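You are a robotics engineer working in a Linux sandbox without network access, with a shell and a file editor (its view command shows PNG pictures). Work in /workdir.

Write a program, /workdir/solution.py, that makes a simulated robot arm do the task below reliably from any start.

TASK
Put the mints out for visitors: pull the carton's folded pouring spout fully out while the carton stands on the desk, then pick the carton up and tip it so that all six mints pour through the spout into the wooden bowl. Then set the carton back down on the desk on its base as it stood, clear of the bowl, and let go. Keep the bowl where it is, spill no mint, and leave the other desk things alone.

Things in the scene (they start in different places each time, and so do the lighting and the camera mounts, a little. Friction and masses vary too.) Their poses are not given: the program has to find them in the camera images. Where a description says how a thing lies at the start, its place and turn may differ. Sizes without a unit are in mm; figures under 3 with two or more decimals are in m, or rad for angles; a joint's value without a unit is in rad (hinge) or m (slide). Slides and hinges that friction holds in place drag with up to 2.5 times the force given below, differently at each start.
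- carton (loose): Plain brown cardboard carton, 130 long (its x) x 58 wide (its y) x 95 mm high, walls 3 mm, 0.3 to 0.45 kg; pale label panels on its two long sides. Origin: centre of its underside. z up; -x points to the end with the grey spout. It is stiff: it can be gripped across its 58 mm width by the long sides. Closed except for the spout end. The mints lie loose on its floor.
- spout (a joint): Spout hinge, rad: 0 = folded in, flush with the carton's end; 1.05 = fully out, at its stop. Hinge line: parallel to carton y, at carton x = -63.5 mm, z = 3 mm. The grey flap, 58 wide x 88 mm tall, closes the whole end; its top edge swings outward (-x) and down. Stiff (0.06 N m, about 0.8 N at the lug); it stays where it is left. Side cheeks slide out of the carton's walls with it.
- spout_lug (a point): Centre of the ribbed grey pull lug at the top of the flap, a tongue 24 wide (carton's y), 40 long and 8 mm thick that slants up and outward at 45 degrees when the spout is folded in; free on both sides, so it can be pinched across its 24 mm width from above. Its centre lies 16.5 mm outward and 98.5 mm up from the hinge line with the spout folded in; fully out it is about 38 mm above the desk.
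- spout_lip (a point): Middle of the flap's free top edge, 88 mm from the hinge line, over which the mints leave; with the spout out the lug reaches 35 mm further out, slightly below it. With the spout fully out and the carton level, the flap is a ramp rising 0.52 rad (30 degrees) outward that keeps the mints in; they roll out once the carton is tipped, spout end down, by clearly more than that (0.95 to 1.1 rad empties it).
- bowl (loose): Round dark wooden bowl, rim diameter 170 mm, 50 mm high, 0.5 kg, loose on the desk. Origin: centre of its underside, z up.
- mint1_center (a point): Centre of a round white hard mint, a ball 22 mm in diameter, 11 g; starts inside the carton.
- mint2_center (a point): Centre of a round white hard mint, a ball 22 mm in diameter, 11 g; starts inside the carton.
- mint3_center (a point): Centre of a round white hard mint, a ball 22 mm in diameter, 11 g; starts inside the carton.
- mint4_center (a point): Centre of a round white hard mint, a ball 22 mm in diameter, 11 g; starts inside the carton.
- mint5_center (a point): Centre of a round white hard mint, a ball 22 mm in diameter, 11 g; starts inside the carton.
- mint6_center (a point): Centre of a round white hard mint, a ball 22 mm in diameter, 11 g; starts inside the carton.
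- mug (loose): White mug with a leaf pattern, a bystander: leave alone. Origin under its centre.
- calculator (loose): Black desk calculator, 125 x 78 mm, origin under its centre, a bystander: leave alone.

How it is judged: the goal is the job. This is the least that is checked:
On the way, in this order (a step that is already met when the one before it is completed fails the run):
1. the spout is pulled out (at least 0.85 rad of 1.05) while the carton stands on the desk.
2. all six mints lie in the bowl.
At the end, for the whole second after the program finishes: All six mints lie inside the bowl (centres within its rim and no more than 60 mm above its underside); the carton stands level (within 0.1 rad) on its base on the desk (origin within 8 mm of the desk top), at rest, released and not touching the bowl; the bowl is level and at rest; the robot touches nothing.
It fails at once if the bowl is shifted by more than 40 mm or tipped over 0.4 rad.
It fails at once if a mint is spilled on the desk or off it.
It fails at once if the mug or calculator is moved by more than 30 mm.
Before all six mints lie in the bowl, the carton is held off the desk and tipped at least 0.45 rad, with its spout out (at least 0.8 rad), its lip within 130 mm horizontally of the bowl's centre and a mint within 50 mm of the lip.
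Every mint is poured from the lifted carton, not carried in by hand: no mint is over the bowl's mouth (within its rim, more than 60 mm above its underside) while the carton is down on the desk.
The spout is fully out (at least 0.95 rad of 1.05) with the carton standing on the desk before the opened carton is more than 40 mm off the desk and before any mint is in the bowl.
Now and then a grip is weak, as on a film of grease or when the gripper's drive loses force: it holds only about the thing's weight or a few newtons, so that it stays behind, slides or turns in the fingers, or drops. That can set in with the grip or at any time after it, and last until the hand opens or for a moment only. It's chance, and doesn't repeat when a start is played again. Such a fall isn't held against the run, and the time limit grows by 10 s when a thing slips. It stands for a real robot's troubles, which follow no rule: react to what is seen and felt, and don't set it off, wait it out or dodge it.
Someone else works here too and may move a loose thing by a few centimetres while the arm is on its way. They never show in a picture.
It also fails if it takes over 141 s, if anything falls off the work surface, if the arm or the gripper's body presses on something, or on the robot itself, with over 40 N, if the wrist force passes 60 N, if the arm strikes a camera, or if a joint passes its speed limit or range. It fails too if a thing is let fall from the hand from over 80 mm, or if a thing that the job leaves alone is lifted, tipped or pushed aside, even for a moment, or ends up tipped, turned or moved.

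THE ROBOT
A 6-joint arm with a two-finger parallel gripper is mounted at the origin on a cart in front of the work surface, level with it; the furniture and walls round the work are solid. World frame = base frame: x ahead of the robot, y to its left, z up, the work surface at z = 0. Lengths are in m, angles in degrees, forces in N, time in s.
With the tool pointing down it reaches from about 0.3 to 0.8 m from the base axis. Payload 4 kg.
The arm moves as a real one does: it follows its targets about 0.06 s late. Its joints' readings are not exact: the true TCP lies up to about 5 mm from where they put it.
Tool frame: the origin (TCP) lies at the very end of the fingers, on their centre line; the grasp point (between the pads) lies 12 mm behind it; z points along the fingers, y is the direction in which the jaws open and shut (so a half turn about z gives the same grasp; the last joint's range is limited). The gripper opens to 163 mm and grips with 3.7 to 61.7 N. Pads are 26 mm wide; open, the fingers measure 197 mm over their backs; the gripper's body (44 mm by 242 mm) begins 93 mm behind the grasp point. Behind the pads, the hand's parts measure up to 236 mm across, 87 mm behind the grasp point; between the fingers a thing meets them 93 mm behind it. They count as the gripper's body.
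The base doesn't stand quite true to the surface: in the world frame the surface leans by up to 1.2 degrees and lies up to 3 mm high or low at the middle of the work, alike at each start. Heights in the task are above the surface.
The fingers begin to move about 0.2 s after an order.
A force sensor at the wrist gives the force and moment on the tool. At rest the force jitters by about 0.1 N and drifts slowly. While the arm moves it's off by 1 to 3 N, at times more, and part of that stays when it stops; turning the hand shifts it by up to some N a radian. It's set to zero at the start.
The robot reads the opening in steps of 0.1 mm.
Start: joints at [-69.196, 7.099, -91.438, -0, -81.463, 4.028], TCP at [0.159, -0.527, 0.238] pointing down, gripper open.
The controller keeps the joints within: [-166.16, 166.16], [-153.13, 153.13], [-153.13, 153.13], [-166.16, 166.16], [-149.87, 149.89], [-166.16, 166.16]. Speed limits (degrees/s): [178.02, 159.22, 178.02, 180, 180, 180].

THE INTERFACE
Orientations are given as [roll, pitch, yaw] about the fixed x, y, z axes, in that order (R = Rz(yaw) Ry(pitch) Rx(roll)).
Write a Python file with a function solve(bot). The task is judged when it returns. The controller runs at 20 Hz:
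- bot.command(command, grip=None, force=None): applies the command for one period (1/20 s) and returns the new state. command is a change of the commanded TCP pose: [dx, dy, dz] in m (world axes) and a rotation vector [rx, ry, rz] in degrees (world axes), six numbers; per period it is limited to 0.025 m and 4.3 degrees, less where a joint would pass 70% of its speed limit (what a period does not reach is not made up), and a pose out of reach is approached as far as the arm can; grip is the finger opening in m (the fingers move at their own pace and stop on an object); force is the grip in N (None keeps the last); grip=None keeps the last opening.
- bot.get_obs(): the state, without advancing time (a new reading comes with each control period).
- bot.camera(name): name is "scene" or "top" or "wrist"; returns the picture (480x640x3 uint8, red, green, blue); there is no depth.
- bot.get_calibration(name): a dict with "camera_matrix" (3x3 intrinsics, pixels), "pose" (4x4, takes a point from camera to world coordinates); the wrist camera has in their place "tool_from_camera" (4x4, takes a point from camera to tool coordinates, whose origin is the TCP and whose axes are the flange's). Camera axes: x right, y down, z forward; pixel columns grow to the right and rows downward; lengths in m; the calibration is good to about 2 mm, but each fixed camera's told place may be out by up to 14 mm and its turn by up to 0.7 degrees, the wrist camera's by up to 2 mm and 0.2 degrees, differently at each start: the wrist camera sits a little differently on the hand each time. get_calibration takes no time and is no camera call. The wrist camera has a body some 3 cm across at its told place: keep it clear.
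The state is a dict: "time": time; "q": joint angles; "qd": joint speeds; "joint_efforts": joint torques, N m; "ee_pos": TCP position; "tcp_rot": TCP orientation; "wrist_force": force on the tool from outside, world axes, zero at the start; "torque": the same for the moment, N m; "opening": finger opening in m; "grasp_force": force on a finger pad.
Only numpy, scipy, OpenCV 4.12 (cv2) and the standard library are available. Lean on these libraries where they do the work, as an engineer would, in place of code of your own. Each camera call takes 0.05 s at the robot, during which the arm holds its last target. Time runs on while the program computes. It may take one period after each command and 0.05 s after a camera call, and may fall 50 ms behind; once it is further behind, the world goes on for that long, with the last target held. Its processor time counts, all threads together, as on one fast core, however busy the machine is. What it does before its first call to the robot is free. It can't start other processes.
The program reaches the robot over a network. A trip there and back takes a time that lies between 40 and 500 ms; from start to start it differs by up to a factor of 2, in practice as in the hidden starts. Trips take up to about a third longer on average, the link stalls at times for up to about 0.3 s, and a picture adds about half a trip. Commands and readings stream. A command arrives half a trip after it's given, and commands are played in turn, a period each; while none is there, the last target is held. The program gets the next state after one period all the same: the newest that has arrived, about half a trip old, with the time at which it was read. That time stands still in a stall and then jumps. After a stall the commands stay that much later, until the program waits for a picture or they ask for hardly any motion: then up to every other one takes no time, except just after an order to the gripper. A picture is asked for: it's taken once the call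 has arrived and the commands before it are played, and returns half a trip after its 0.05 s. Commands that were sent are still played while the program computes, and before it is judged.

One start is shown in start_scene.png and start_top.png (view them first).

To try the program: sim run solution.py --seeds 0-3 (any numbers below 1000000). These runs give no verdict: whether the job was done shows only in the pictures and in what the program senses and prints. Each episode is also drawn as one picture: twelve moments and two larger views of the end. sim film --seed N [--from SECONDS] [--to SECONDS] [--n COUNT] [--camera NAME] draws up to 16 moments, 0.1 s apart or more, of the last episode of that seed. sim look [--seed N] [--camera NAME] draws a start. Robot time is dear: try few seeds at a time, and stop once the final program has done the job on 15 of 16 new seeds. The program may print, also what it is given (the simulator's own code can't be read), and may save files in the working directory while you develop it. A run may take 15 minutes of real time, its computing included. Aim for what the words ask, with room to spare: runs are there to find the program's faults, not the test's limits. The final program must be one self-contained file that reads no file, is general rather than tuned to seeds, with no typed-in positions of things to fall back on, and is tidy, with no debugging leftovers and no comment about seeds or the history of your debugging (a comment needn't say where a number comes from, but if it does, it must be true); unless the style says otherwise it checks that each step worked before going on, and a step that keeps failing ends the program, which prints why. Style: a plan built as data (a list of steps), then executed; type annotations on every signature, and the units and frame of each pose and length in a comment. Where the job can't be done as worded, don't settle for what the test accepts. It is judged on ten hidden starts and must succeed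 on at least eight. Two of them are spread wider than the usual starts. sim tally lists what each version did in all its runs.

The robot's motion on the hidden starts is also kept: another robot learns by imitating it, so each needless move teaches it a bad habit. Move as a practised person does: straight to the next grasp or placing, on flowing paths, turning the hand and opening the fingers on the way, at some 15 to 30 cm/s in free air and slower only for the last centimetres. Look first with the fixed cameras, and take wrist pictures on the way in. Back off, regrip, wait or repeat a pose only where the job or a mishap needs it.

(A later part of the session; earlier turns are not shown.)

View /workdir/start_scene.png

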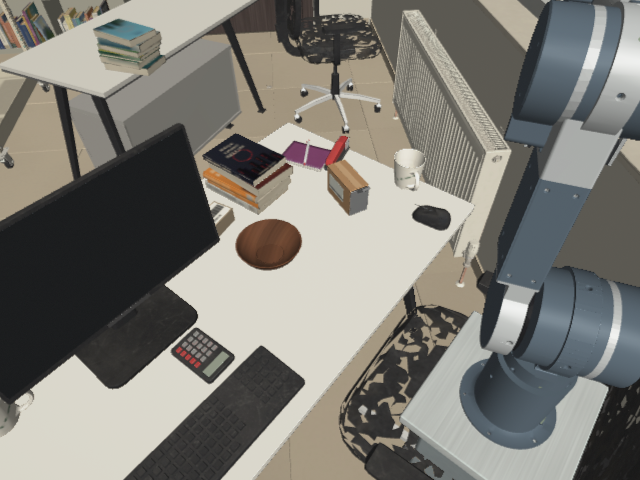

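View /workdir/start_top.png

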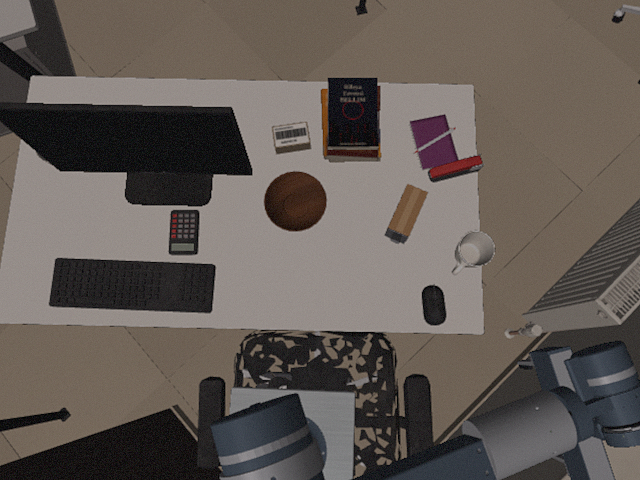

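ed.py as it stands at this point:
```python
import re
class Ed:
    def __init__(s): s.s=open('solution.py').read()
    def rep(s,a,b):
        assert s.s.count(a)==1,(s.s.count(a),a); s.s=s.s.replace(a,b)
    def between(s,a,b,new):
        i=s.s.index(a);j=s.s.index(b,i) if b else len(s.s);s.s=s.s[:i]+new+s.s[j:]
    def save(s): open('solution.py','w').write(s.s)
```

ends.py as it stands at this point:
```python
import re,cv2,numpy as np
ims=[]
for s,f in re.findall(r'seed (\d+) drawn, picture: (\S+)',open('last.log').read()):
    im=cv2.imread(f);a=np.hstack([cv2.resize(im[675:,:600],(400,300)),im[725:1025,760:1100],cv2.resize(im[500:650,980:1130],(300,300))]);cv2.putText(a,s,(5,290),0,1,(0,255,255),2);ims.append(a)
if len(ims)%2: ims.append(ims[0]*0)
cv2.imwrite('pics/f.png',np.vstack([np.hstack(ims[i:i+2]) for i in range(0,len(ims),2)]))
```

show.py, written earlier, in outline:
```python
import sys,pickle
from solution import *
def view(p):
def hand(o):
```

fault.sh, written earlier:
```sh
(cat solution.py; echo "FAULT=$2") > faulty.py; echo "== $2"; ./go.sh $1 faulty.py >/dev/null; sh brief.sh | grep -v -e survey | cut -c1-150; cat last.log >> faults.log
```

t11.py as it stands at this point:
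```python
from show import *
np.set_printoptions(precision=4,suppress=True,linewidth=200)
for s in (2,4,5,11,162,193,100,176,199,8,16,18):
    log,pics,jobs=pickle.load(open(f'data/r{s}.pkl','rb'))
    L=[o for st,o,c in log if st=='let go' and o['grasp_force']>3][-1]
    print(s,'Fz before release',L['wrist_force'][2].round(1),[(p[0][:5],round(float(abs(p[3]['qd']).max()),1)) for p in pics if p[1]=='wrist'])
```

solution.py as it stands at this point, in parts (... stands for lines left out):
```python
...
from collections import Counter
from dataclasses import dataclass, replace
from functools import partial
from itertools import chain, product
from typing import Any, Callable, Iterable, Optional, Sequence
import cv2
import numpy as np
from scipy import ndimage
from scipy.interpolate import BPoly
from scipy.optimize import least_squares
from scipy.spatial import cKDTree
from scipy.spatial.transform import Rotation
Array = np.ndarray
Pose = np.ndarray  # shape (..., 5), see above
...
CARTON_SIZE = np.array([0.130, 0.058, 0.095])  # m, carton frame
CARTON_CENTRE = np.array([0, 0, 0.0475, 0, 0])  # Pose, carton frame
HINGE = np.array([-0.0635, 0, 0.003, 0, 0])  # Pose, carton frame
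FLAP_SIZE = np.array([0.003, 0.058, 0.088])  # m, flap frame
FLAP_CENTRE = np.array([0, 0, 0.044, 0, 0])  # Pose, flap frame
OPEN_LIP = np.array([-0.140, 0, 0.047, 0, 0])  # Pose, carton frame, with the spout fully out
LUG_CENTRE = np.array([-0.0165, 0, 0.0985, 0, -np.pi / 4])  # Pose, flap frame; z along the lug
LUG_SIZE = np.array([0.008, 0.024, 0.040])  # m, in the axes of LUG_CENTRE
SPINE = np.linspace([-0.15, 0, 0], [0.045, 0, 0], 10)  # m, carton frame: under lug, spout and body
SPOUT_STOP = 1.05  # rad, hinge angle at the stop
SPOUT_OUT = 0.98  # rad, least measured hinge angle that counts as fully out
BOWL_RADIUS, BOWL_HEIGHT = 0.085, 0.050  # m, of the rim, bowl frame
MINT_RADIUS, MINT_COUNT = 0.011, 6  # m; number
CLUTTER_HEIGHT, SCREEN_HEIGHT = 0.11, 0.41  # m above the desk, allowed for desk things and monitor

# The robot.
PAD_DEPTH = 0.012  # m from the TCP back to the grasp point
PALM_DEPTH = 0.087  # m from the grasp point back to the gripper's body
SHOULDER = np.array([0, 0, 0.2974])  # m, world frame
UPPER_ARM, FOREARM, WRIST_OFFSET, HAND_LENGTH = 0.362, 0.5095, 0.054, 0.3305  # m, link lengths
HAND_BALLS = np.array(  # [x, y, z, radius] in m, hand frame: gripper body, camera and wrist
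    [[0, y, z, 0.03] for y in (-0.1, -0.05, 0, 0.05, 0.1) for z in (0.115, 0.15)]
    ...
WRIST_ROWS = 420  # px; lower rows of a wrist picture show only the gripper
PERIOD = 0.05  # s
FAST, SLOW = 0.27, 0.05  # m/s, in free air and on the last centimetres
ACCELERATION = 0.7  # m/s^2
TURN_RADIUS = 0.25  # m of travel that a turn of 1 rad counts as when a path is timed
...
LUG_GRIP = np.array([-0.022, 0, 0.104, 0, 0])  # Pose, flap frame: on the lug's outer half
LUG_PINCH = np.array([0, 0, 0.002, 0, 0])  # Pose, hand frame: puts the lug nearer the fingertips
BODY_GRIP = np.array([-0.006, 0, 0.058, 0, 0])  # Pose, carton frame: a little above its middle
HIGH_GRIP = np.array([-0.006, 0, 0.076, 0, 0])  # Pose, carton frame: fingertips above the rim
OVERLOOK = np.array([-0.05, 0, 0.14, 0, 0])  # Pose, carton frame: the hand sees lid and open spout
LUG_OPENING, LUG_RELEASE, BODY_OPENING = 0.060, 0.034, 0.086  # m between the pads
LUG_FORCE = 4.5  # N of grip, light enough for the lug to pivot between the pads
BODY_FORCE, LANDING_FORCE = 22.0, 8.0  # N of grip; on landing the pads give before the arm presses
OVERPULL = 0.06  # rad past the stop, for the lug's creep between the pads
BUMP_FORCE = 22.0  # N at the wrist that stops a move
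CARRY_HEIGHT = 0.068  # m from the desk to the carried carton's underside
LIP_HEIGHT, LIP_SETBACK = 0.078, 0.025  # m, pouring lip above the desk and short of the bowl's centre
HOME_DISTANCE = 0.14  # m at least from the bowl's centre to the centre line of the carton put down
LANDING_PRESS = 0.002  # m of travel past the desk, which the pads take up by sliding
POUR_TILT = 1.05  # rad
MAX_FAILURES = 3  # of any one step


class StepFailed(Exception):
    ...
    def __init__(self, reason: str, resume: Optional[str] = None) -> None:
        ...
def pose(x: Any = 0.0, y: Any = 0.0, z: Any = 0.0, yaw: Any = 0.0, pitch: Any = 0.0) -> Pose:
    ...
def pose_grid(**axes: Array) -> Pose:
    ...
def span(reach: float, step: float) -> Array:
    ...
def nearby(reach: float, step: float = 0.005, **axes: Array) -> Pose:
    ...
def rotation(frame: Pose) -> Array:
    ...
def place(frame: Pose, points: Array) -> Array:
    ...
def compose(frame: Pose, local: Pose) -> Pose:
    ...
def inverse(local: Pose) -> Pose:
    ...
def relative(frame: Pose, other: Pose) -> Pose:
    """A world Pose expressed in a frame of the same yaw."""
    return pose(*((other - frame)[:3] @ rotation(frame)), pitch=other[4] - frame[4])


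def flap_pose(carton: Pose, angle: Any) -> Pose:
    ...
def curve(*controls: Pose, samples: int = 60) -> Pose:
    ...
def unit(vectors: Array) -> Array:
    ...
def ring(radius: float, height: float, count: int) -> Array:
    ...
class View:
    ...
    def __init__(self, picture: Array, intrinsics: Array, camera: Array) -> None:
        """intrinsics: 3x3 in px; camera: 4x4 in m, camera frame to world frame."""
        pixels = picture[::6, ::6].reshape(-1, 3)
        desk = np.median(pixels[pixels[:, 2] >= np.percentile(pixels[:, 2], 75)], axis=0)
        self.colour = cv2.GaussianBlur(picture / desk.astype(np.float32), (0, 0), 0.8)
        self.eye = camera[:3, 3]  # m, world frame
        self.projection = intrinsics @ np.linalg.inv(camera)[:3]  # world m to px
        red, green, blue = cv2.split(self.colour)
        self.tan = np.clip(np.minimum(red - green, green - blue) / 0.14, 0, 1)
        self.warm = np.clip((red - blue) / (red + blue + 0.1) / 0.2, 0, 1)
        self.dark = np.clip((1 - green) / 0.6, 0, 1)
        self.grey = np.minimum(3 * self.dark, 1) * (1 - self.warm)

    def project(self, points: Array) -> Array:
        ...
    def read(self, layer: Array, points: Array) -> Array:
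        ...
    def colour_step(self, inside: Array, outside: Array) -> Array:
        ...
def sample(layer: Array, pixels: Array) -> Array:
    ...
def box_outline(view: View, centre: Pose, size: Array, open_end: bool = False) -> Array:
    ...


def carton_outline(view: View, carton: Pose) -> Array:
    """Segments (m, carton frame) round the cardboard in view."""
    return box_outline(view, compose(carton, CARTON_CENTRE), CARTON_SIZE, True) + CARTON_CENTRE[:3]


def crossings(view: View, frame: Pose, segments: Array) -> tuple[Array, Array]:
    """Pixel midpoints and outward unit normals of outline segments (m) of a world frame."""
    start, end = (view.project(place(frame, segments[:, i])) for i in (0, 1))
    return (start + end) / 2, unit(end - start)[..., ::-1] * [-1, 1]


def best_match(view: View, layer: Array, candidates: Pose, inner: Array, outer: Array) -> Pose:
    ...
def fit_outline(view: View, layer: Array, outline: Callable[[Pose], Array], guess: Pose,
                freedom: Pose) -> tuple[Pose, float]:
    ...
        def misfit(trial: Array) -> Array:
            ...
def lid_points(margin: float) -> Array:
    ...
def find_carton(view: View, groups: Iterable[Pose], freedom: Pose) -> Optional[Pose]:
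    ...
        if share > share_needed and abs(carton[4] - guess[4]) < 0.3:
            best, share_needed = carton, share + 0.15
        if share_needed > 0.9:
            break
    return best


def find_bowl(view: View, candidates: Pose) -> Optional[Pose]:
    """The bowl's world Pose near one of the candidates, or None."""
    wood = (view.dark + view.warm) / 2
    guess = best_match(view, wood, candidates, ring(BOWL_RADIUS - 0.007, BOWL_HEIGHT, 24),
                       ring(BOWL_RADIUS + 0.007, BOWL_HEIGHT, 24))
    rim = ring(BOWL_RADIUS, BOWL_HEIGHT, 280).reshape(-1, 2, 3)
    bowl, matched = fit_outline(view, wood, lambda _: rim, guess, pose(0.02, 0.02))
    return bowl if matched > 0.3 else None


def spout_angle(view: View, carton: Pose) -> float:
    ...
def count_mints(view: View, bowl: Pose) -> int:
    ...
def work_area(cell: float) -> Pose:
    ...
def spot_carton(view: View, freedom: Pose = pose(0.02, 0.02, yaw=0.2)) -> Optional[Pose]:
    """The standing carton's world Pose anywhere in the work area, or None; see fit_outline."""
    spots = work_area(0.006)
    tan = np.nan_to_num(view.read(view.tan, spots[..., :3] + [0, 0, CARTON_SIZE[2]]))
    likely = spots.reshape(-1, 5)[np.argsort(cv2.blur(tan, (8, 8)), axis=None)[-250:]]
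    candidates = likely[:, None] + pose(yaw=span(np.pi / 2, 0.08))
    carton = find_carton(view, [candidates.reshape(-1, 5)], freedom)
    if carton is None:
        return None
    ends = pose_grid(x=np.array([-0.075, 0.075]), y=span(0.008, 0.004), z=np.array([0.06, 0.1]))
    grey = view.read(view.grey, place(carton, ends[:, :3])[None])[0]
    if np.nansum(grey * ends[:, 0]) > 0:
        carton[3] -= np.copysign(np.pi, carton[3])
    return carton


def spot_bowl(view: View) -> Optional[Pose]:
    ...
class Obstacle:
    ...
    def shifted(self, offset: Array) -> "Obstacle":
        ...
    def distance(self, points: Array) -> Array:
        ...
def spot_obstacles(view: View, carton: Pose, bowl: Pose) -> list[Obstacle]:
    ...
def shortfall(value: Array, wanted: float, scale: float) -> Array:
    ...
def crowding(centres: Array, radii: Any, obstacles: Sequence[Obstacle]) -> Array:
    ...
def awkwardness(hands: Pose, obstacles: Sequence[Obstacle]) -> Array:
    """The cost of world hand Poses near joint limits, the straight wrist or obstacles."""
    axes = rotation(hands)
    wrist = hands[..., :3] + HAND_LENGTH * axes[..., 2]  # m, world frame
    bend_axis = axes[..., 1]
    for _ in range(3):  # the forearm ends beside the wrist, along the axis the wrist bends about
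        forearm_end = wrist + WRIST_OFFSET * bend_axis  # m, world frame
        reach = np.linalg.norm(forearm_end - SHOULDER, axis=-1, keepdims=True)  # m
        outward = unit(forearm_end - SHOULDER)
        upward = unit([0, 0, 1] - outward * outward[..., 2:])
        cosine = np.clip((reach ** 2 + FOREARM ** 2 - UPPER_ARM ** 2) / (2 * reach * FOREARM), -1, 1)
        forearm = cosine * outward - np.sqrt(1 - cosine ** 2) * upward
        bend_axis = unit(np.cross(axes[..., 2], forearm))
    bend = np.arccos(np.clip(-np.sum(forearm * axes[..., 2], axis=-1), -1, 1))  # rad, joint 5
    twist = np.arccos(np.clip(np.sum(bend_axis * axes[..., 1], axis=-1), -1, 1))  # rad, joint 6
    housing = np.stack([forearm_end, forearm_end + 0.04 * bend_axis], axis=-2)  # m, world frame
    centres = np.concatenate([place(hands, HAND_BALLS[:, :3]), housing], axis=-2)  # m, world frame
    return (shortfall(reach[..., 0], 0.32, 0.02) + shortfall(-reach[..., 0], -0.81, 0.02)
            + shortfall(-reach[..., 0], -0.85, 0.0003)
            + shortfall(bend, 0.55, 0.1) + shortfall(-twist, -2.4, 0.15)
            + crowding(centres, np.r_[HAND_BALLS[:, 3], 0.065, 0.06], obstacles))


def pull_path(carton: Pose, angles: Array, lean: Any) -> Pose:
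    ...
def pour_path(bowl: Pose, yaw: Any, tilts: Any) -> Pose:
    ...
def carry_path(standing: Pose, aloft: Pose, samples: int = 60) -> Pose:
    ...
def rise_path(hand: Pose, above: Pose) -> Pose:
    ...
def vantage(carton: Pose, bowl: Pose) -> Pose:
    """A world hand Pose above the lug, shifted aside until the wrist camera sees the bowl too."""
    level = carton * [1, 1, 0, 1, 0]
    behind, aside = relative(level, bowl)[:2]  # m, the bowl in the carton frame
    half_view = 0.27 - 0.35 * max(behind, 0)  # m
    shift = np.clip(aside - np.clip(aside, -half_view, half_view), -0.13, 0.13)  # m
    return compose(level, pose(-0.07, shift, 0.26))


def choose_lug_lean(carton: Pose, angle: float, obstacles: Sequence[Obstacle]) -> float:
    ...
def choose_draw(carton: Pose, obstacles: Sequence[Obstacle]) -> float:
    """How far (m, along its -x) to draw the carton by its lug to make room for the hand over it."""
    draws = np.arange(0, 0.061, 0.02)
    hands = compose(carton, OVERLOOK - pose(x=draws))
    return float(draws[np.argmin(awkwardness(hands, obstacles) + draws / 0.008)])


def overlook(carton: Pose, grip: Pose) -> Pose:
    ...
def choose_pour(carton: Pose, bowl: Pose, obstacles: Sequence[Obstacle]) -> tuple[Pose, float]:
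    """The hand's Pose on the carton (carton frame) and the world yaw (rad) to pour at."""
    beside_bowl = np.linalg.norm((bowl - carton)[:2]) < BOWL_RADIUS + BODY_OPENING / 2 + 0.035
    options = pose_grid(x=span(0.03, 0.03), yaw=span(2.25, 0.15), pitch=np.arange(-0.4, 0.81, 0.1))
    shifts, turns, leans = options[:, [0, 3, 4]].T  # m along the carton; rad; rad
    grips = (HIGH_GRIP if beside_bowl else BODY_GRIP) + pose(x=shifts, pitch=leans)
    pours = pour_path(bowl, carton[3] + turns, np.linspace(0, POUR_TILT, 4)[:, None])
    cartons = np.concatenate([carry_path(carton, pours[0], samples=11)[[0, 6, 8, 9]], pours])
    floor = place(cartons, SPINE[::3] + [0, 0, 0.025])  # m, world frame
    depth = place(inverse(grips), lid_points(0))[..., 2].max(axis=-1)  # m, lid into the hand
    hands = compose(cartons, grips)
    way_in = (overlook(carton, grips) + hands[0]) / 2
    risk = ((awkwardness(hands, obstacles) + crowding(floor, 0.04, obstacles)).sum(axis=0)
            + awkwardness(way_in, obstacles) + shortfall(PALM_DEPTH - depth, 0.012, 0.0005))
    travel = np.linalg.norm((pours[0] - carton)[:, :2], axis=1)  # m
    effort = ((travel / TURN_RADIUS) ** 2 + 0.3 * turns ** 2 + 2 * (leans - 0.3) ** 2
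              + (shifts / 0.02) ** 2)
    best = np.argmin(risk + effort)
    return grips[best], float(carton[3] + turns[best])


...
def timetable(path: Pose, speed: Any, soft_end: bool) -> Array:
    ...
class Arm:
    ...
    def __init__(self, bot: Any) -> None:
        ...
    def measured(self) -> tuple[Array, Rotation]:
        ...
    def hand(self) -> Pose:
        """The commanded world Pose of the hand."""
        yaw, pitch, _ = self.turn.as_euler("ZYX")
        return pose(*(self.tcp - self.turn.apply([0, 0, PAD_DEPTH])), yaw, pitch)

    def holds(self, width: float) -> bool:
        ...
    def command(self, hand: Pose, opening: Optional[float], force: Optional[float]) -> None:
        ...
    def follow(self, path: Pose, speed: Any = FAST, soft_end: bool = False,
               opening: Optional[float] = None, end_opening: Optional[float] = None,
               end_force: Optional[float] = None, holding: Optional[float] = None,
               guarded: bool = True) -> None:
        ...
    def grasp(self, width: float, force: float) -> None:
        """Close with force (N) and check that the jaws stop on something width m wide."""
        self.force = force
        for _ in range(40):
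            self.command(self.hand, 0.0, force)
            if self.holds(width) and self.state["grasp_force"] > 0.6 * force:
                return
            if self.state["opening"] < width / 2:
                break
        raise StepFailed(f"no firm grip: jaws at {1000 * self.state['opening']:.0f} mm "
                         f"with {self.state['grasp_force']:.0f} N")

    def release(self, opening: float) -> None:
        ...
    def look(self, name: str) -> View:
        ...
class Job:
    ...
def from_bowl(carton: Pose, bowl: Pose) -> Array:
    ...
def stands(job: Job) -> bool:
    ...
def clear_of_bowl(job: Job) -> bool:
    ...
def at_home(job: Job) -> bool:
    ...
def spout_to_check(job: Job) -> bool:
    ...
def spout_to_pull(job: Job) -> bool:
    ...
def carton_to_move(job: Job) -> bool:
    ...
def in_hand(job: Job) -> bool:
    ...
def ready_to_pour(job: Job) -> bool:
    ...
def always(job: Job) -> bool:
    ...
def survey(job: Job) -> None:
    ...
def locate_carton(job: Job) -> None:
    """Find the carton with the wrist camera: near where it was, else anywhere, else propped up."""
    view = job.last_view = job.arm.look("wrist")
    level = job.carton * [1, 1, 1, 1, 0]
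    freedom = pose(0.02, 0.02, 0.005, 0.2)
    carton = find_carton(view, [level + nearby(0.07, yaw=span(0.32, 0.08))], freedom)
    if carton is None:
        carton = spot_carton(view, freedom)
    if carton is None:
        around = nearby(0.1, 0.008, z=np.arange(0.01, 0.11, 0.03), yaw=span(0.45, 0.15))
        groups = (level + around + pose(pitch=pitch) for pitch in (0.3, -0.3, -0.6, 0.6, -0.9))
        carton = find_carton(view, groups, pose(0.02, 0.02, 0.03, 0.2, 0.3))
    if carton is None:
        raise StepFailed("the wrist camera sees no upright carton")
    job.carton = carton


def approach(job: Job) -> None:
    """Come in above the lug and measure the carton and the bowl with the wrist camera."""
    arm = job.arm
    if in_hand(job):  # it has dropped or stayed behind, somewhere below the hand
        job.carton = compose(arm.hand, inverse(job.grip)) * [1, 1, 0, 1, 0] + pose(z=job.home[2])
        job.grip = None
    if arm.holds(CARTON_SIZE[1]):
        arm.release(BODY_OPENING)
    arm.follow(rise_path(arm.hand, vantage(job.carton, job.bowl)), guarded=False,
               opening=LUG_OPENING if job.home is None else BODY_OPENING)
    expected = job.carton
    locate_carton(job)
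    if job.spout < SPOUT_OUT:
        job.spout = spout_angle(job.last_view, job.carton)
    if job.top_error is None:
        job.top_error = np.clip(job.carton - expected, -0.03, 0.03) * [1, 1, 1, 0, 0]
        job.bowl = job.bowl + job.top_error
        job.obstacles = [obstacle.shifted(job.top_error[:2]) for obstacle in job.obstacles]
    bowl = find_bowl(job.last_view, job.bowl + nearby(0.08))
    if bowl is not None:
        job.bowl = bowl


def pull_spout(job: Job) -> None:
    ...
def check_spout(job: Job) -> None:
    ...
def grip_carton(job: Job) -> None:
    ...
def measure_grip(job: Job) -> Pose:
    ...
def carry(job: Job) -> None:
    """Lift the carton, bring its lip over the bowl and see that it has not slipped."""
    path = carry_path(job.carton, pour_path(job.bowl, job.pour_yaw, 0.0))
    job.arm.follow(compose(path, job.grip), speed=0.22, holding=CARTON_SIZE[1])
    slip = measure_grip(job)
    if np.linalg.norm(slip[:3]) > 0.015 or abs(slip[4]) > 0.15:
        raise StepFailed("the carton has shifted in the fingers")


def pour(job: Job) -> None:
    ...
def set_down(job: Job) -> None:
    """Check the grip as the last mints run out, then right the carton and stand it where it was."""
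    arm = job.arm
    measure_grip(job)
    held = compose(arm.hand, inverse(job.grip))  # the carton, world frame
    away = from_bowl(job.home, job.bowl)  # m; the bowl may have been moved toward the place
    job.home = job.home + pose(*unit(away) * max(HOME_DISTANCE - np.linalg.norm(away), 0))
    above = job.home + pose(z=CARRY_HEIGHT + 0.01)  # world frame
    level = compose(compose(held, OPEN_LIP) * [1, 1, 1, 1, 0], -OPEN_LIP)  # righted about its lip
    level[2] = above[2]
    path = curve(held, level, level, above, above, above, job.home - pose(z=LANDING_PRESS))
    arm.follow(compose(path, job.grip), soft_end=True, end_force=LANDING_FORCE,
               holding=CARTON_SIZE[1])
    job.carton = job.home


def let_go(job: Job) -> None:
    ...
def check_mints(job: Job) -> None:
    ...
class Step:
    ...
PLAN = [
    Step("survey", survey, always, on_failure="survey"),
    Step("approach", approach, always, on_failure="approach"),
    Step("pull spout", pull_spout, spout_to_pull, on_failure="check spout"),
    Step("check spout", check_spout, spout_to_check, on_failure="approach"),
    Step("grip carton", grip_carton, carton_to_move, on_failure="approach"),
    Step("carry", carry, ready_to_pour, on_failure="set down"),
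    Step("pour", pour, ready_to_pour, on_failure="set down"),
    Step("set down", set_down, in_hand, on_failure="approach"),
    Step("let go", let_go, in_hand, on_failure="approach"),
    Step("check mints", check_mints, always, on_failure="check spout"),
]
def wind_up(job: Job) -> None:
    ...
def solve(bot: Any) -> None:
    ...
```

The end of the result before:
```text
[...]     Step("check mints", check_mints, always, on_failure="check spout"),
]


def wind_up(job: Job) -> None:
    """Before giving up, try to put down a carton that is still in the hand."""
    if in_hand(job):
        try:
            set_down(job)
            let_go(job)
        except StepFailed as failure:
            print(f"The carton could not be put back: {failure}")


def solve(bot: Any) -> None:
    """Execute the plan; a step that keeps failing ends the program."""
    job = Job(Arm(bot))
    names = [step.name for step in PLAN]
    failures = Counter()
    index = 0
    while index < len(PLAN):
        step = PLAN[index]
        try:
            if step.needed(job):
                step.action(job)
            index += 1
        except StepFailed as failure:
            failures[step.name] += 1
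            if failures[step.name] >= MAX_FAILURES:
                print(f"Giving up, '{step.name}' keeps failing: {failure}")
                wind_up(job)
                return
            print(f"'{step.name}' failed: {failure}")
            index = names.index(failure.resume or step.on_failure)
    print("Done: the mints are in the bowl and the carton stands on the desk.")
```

```bash
cd /workdir; python3 - <<'E'
from ed import Ed
e=Ed()
e.rep('''        yaw, pitch, _ = self.turn.as_euler("ZYX")
        return pose(*(self.tcp - self.turn.apply([0, 0, PAD_DEPTH])), yaw, pitch)''','''        x, y, z = self.turn.apply(np.diag([1, -1, -1]))  # the hand's axes, world frame
        return pose(*(self.tcp + PAD_DEPTH * z), np.arctan2(-y[0], y[1]), np.arctan2(-x[2], z[2]))''')
e.between("        self.force = force\n",'        raise StepFailed(f"no firm','''        self.force = force
        touched = np.inf  # s, when the pads reached the thing
        for _ in range(50):
            self.command(self.hand, 0.0, force)
            if self.holds(width):
                if self.state["grasp_force"] > 0.6 * force:
                    return
                touched = min(touched, self.state["time"])
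            if self.state["opening"] < width / 2 or self.state["time"] > touched + 0.3:
                break
''')
e.rep("    above = job.home + pose(z=CARRY_HEIGHT + 0.01)  # world frame\n",'''    way = np.linalg.norm((held - job.home) * [3, 3, 1, TURN_RADIUS, TURN_RADIUS])  # m, weighted
    above = job.home + pose(z=min(CARRY_HEIGHT + 0.01, way))  # world frame; low for a short way
''')
e.rep("-OPEN_LIP)  # righted about its lip","-OPEN_LIP)  # righted, world frame")
e.rep("# m; the bowl may have been moved toward the place","# m, world axes; the bowl may have been moved nearer")
e.rep('''    rim = ring(BOWL_RADIUS, BOWL_HEIGHT, 280).reshape(-1, 2, 3)
    bowl, matched = fit_outline(view, wood, lambda _: rim, guess, pose(0.02, 0.02))
    return bowl if matched > 0.3''','''    bowl, share = fit_outline(view, wood, bowl_outline, guess, pose(0.02, 0.02))
    return bowl if share > 0.3''')
e.rep("def crossings(",'''def bowl_outline(bowl: Pose) -> Array:
    """Segments (m, bowl frame) round the rim, the same at every world Pose."""
    return ring(BOWL_RADIUS, BOWL_HEIGHT, 280).reshape(-1, 2, 3)


def crossings(''')
e.rep("# m, pouring lip above the desk and short of the bowl's centre","# m, the lip above the desk and short of the bowl's centre")
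e.rep('''        cosine = np.clip((reach ** 2 + FOREARM ** 2 - UPPER_ARM ** 2) / (2 * reach * FOREARM), -1, 1)
''','''        cosine = ((reach ** 2 + FOREARM ** 2 - UPPER_ARM ** 2) / (2 * reach * FOREARM)).clip(-1, 1)
''')
e.rep('''    """A world Pose expressed in a frame of the same yaw."""''','''    """A world Pose's place and pitch in a world frame; any difference in yaw is left out."""''')
e.rep('''    level = job.carton * [1, 1, 1, 1, 0]
    freedom = pose(0.02, 0.02, 0.005, 0.2)
''','''    level = job.carton * [1, 1, 1, 1, 0]  # world frame
    freedom = pose(0.02, 0.02, 0.005, 0.2)  # m and rad, world axes
''')
e.rep("    level = carton * [1, 1, 0, 1, 0]\n","    level = carton * [1, 1, 0, 1, 0]  # world frame\n")
e.rep("    expected = job.carton\n","    expected = job.carton  # world frame\n")
e.rep("    slip = measure_grip(job)\n","    slip = measure_grip(job)  # m and rad, carton frame\n")
e.rep("    hands = compose(carton, OVERLOOK - pose(x=draws))\n","    hands = compose(carton, OVERLOOK - pose(x=draws))  # world frame\n")
e.rep("    hands = compose(cartons, grips)\n    way_in = (overlook(carton, grips) + hands[0]) / 2\n","    hands = compose(cartons, grips)  # world frame\n    way_in = (overlook(carton, grips) + hands[0]) / 2  # world frame\n")
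e.rep('''        self.tan = np.clip(np.minimum(red - green, green - blue) / 0.14, 0, 1)
        self.warm = np.clip((red - blue) / (red + blue + 0.1) / 0.2, 0, 1)
        self.dark = np.clip((1 - green) / 0.6, 0, 1)
        self.grey = np.minimum(3 * self.dark, 1) * (1 - self.warm)
''','''        # Layers from 0 to 1 that are high on:
        self.tan = np.clip(np.minimum(red - green, green - blue) / 0.14, 0, 1)  # the carton's lid
        self.warm = np.clip((red - blue) / (red + blue + 0.1) / 0.2, 0, 1)  # cardboard and wood
        self.dark = np.clip((1 - green) / 0.6, 0, 1)  # all that is darker than the desk
        self.grey = np.minimum(3 * self.dark, 1) * (1 - self.warm)  # the spout
''')
e.rep("SPOUT_OUT = 0.98","SPOUT_OUT = 0.985")
e.save()
E
awk 'length>100{print FILENAME": "FNR}' solution.py; rm -f faults.log; sh fault.sh 14 "('set down',4,4,0.062,True)"; sh fault.sh 21 "('carry',0,1000,'weak',False)"; cp faults.log last.log; python3 ends.py
```

View /workdir/pics/f.png

```text
== ('set down',4,4,0.062,True)
seed 14: stopped at 27.57 s: the force at the wrist passed 60 N (27.57 s, 0.77 s of it while the program computed)
 peaks : {'wrist_N': 63.24, 'joint_speed': 0.43}
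 [4.3 approach F4] carton=[ 0.5141 -0.2189 -0.0067 -0.0057] bowl=[ 0.5836 0.0888 -0.0067] top_error=[ 0.0004 -0.0099 -0.0067] spout=0.04
 [7.8 pull spout F6] 
 [11.2 check spout F9] carton=[ 0.5109 -0.2197 -0.0031 -0.0048] spout=1.05
 [13.5 grip carton F10] grip=[-0.006 0. 0.058 0. 0.5 ] pour_yaw=-1.6548
 [17.2 carry F6] grip=[-0.0051 0. 0.0561 0. 0.506 ]
 [21.0 pour F6] poured=True
 [23.3 set down F4] grip=[-0.004 0. 0.0576 0. 0.5088]
 'set down' failed: it slipped out of the fingers
 [25.6 approach F3] carton=[ 0.6153 -0.1075 -0.0203 -1.4712] bowl=[ 0.5836 0.0872 -0.0067]
1 run
== ('carry',0,1000,'weak',False)
seed 21: ran (41.0 s, 0.9 s of it while the program computed)
 peaks : {'wrist_N': 15.2, 'joint_speed': 0.42}
 [4.5 approach F4] carton=[ 0.5125 -0.0914 -0.0056 -0.3193] bowl=[ 0.6379 -0.2771 -0.0056] top_error=[-0.0162 -0.0068 -0.0056] spout=0.02
 [8.1 pull spout F6] 
 [11.4 check spout F5] carton=[ 0.5119 -0.0928 -0.003 -0.3275] spout=1.04
 [13.7 grip carton F3] grip=[-0.006 0. 0.058 0. 0.2 ] pour_yaw=1.4725
 [14.8 carry F6] 
 'carry' failed: the grip has gone weak
 [17.5 set down F6] grip=[-0.004 0. 0.0583 0. 0.2086]
 [20.1 let go F7] carton=[ 0.5112 -0.0922 -0.0081 -0.3226]
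 [20.1 check mints F0] 
 'check mints' failed: the mints are still to be poured
 [21.5 check spout F1] carton=[ 0.5124 -0.0931 -0.0073 -0.3228] spout=1.02
 [23.7 grip carton F2] grip=[-0.006 0. 0.058 0. 0.2 ] pour_yaw=1.4772
 [27.6 carry F6] grip=[-0.0048 0. 0.0547 0. 0.2085]
 [31.3 pour F5] poured=True
 [35.9 set down F6] carton=[ 0.5119 -0.0928 -0.003 -0.3275] grip=[-0.006 0. 0.0536 0. 0.2058]
 [38.5 let go F16] carton=[ 0.5118 -0.092 -0.0074 -0.3238]
 [39.5 check mints F0] 
 Done: the mints are in the bowl and the carton stands on the desk.
1 run
```

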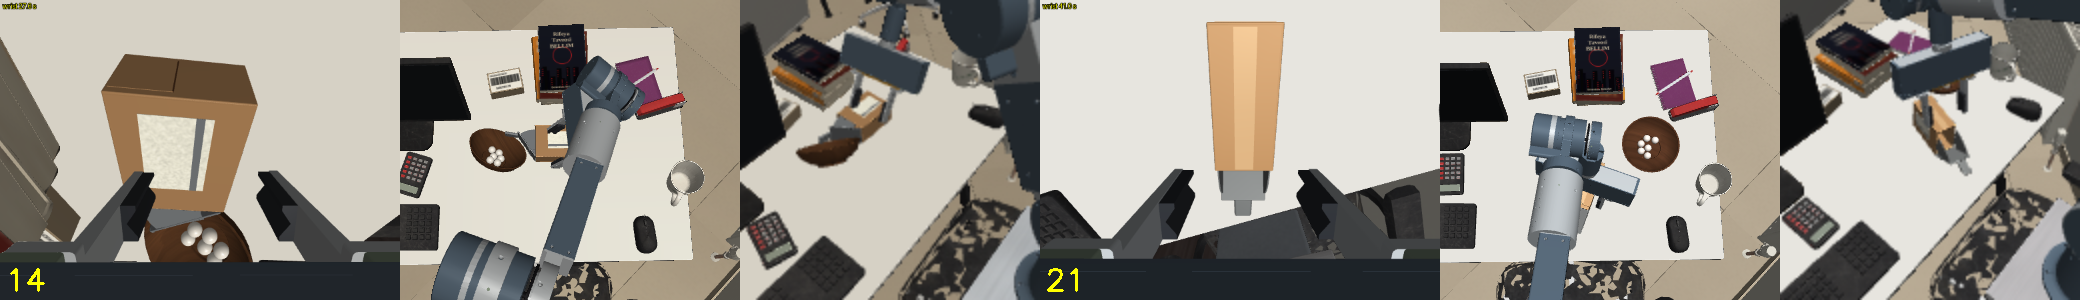

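```bash
cd /workdir; python3 - <<'E'
from ed import Ed
e=Ed()
e.rep("def find_bowl(",'''def lid_is_up(view: View, carton: Pose) -> bool:
    """Whether plain cardboard, not a side's pale label, lies where a world Pose puts the lid."""
    lid = pose_grid(x=span(0.055, 0.01), y=span(0.022, 0.007), z=CARTON_SIZE[2:])  # carton frame
    return np.nanpercentile(view.read(view.warm, place(carton, lid[:, :3])[None]), 25) > 0.2


def find_bowl(''')
e.rep('''    if carton is None:
        raise StepFailed("the wrist camera sees no upright''','''    if carton is None or not lid_is_up(view, carton):
        raise StepFailed("the wrist camera sees no upright''')
e.save()
E
cat > t12.py <<'E'
from show import *
import glob,types
R=[]
for f in glob.glob('data/r[0-9]*.pkl'):
    log,pics,jobs=pickle.load(open(f,'rb'))
    for p in pics:
        if p[1]=='wrist' and p[0] in('approach','check spout','let go'):
            v=view(p);c=jobs[p[5]][1]['carton'];lid = pose_grid(x=span(0.055, 0.01), y=span(0.022, 0.007), z=CARTON_SIZE[2:])
            R.append((round(float(np.nanpercentile(v.read(v.warm, place(c, lid[:, :3])[None]), 25)),2),f,p[0],round(p[3]['time'],1)))
print(len(R),sorted(R)[:6])
# carton moved by 4 cm between the first look and the wrist picture
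err=[]
for s in (2,4,8,16,18,113,199,176):
    log,pics,jobs=pickle.load(open(f'data/r{s}.pkl','rb'));v=view(pics[1]);c=jobs[1][1]['carton']
    for a in np.arange(0,6.2,.8):
        j=types.SimpleNamespace(arm=types.SimpleNamespace(look=lambda n:v),carton=jobs[0][1]['carton']+pose(.05*np.cos(a),.05*np.sin(a),0,.2*np.sin(3*a)));locate_carton(j);err.append(abs(j.carton-c))
print(np.max(err,0).round(4))
E
python3 t12.py
```

```text
90 [(0.04, 'data/r14.pkl', 'approach', 25.4), (0.42, 'data/r113.pkl', 'approach', 4.2), (0.52, 'data/r5.pkl', 'approach', 18.4), (0.54, 'data/r176.pkl', 'approach', 3.7), (0.59, 'data/r9.pkl', 'check spout', 10.8), (0.61, 'data/r5.pkl', 'approach', 4.1)]
[0.     0.     0.0001 0.0004 0.    ]
```

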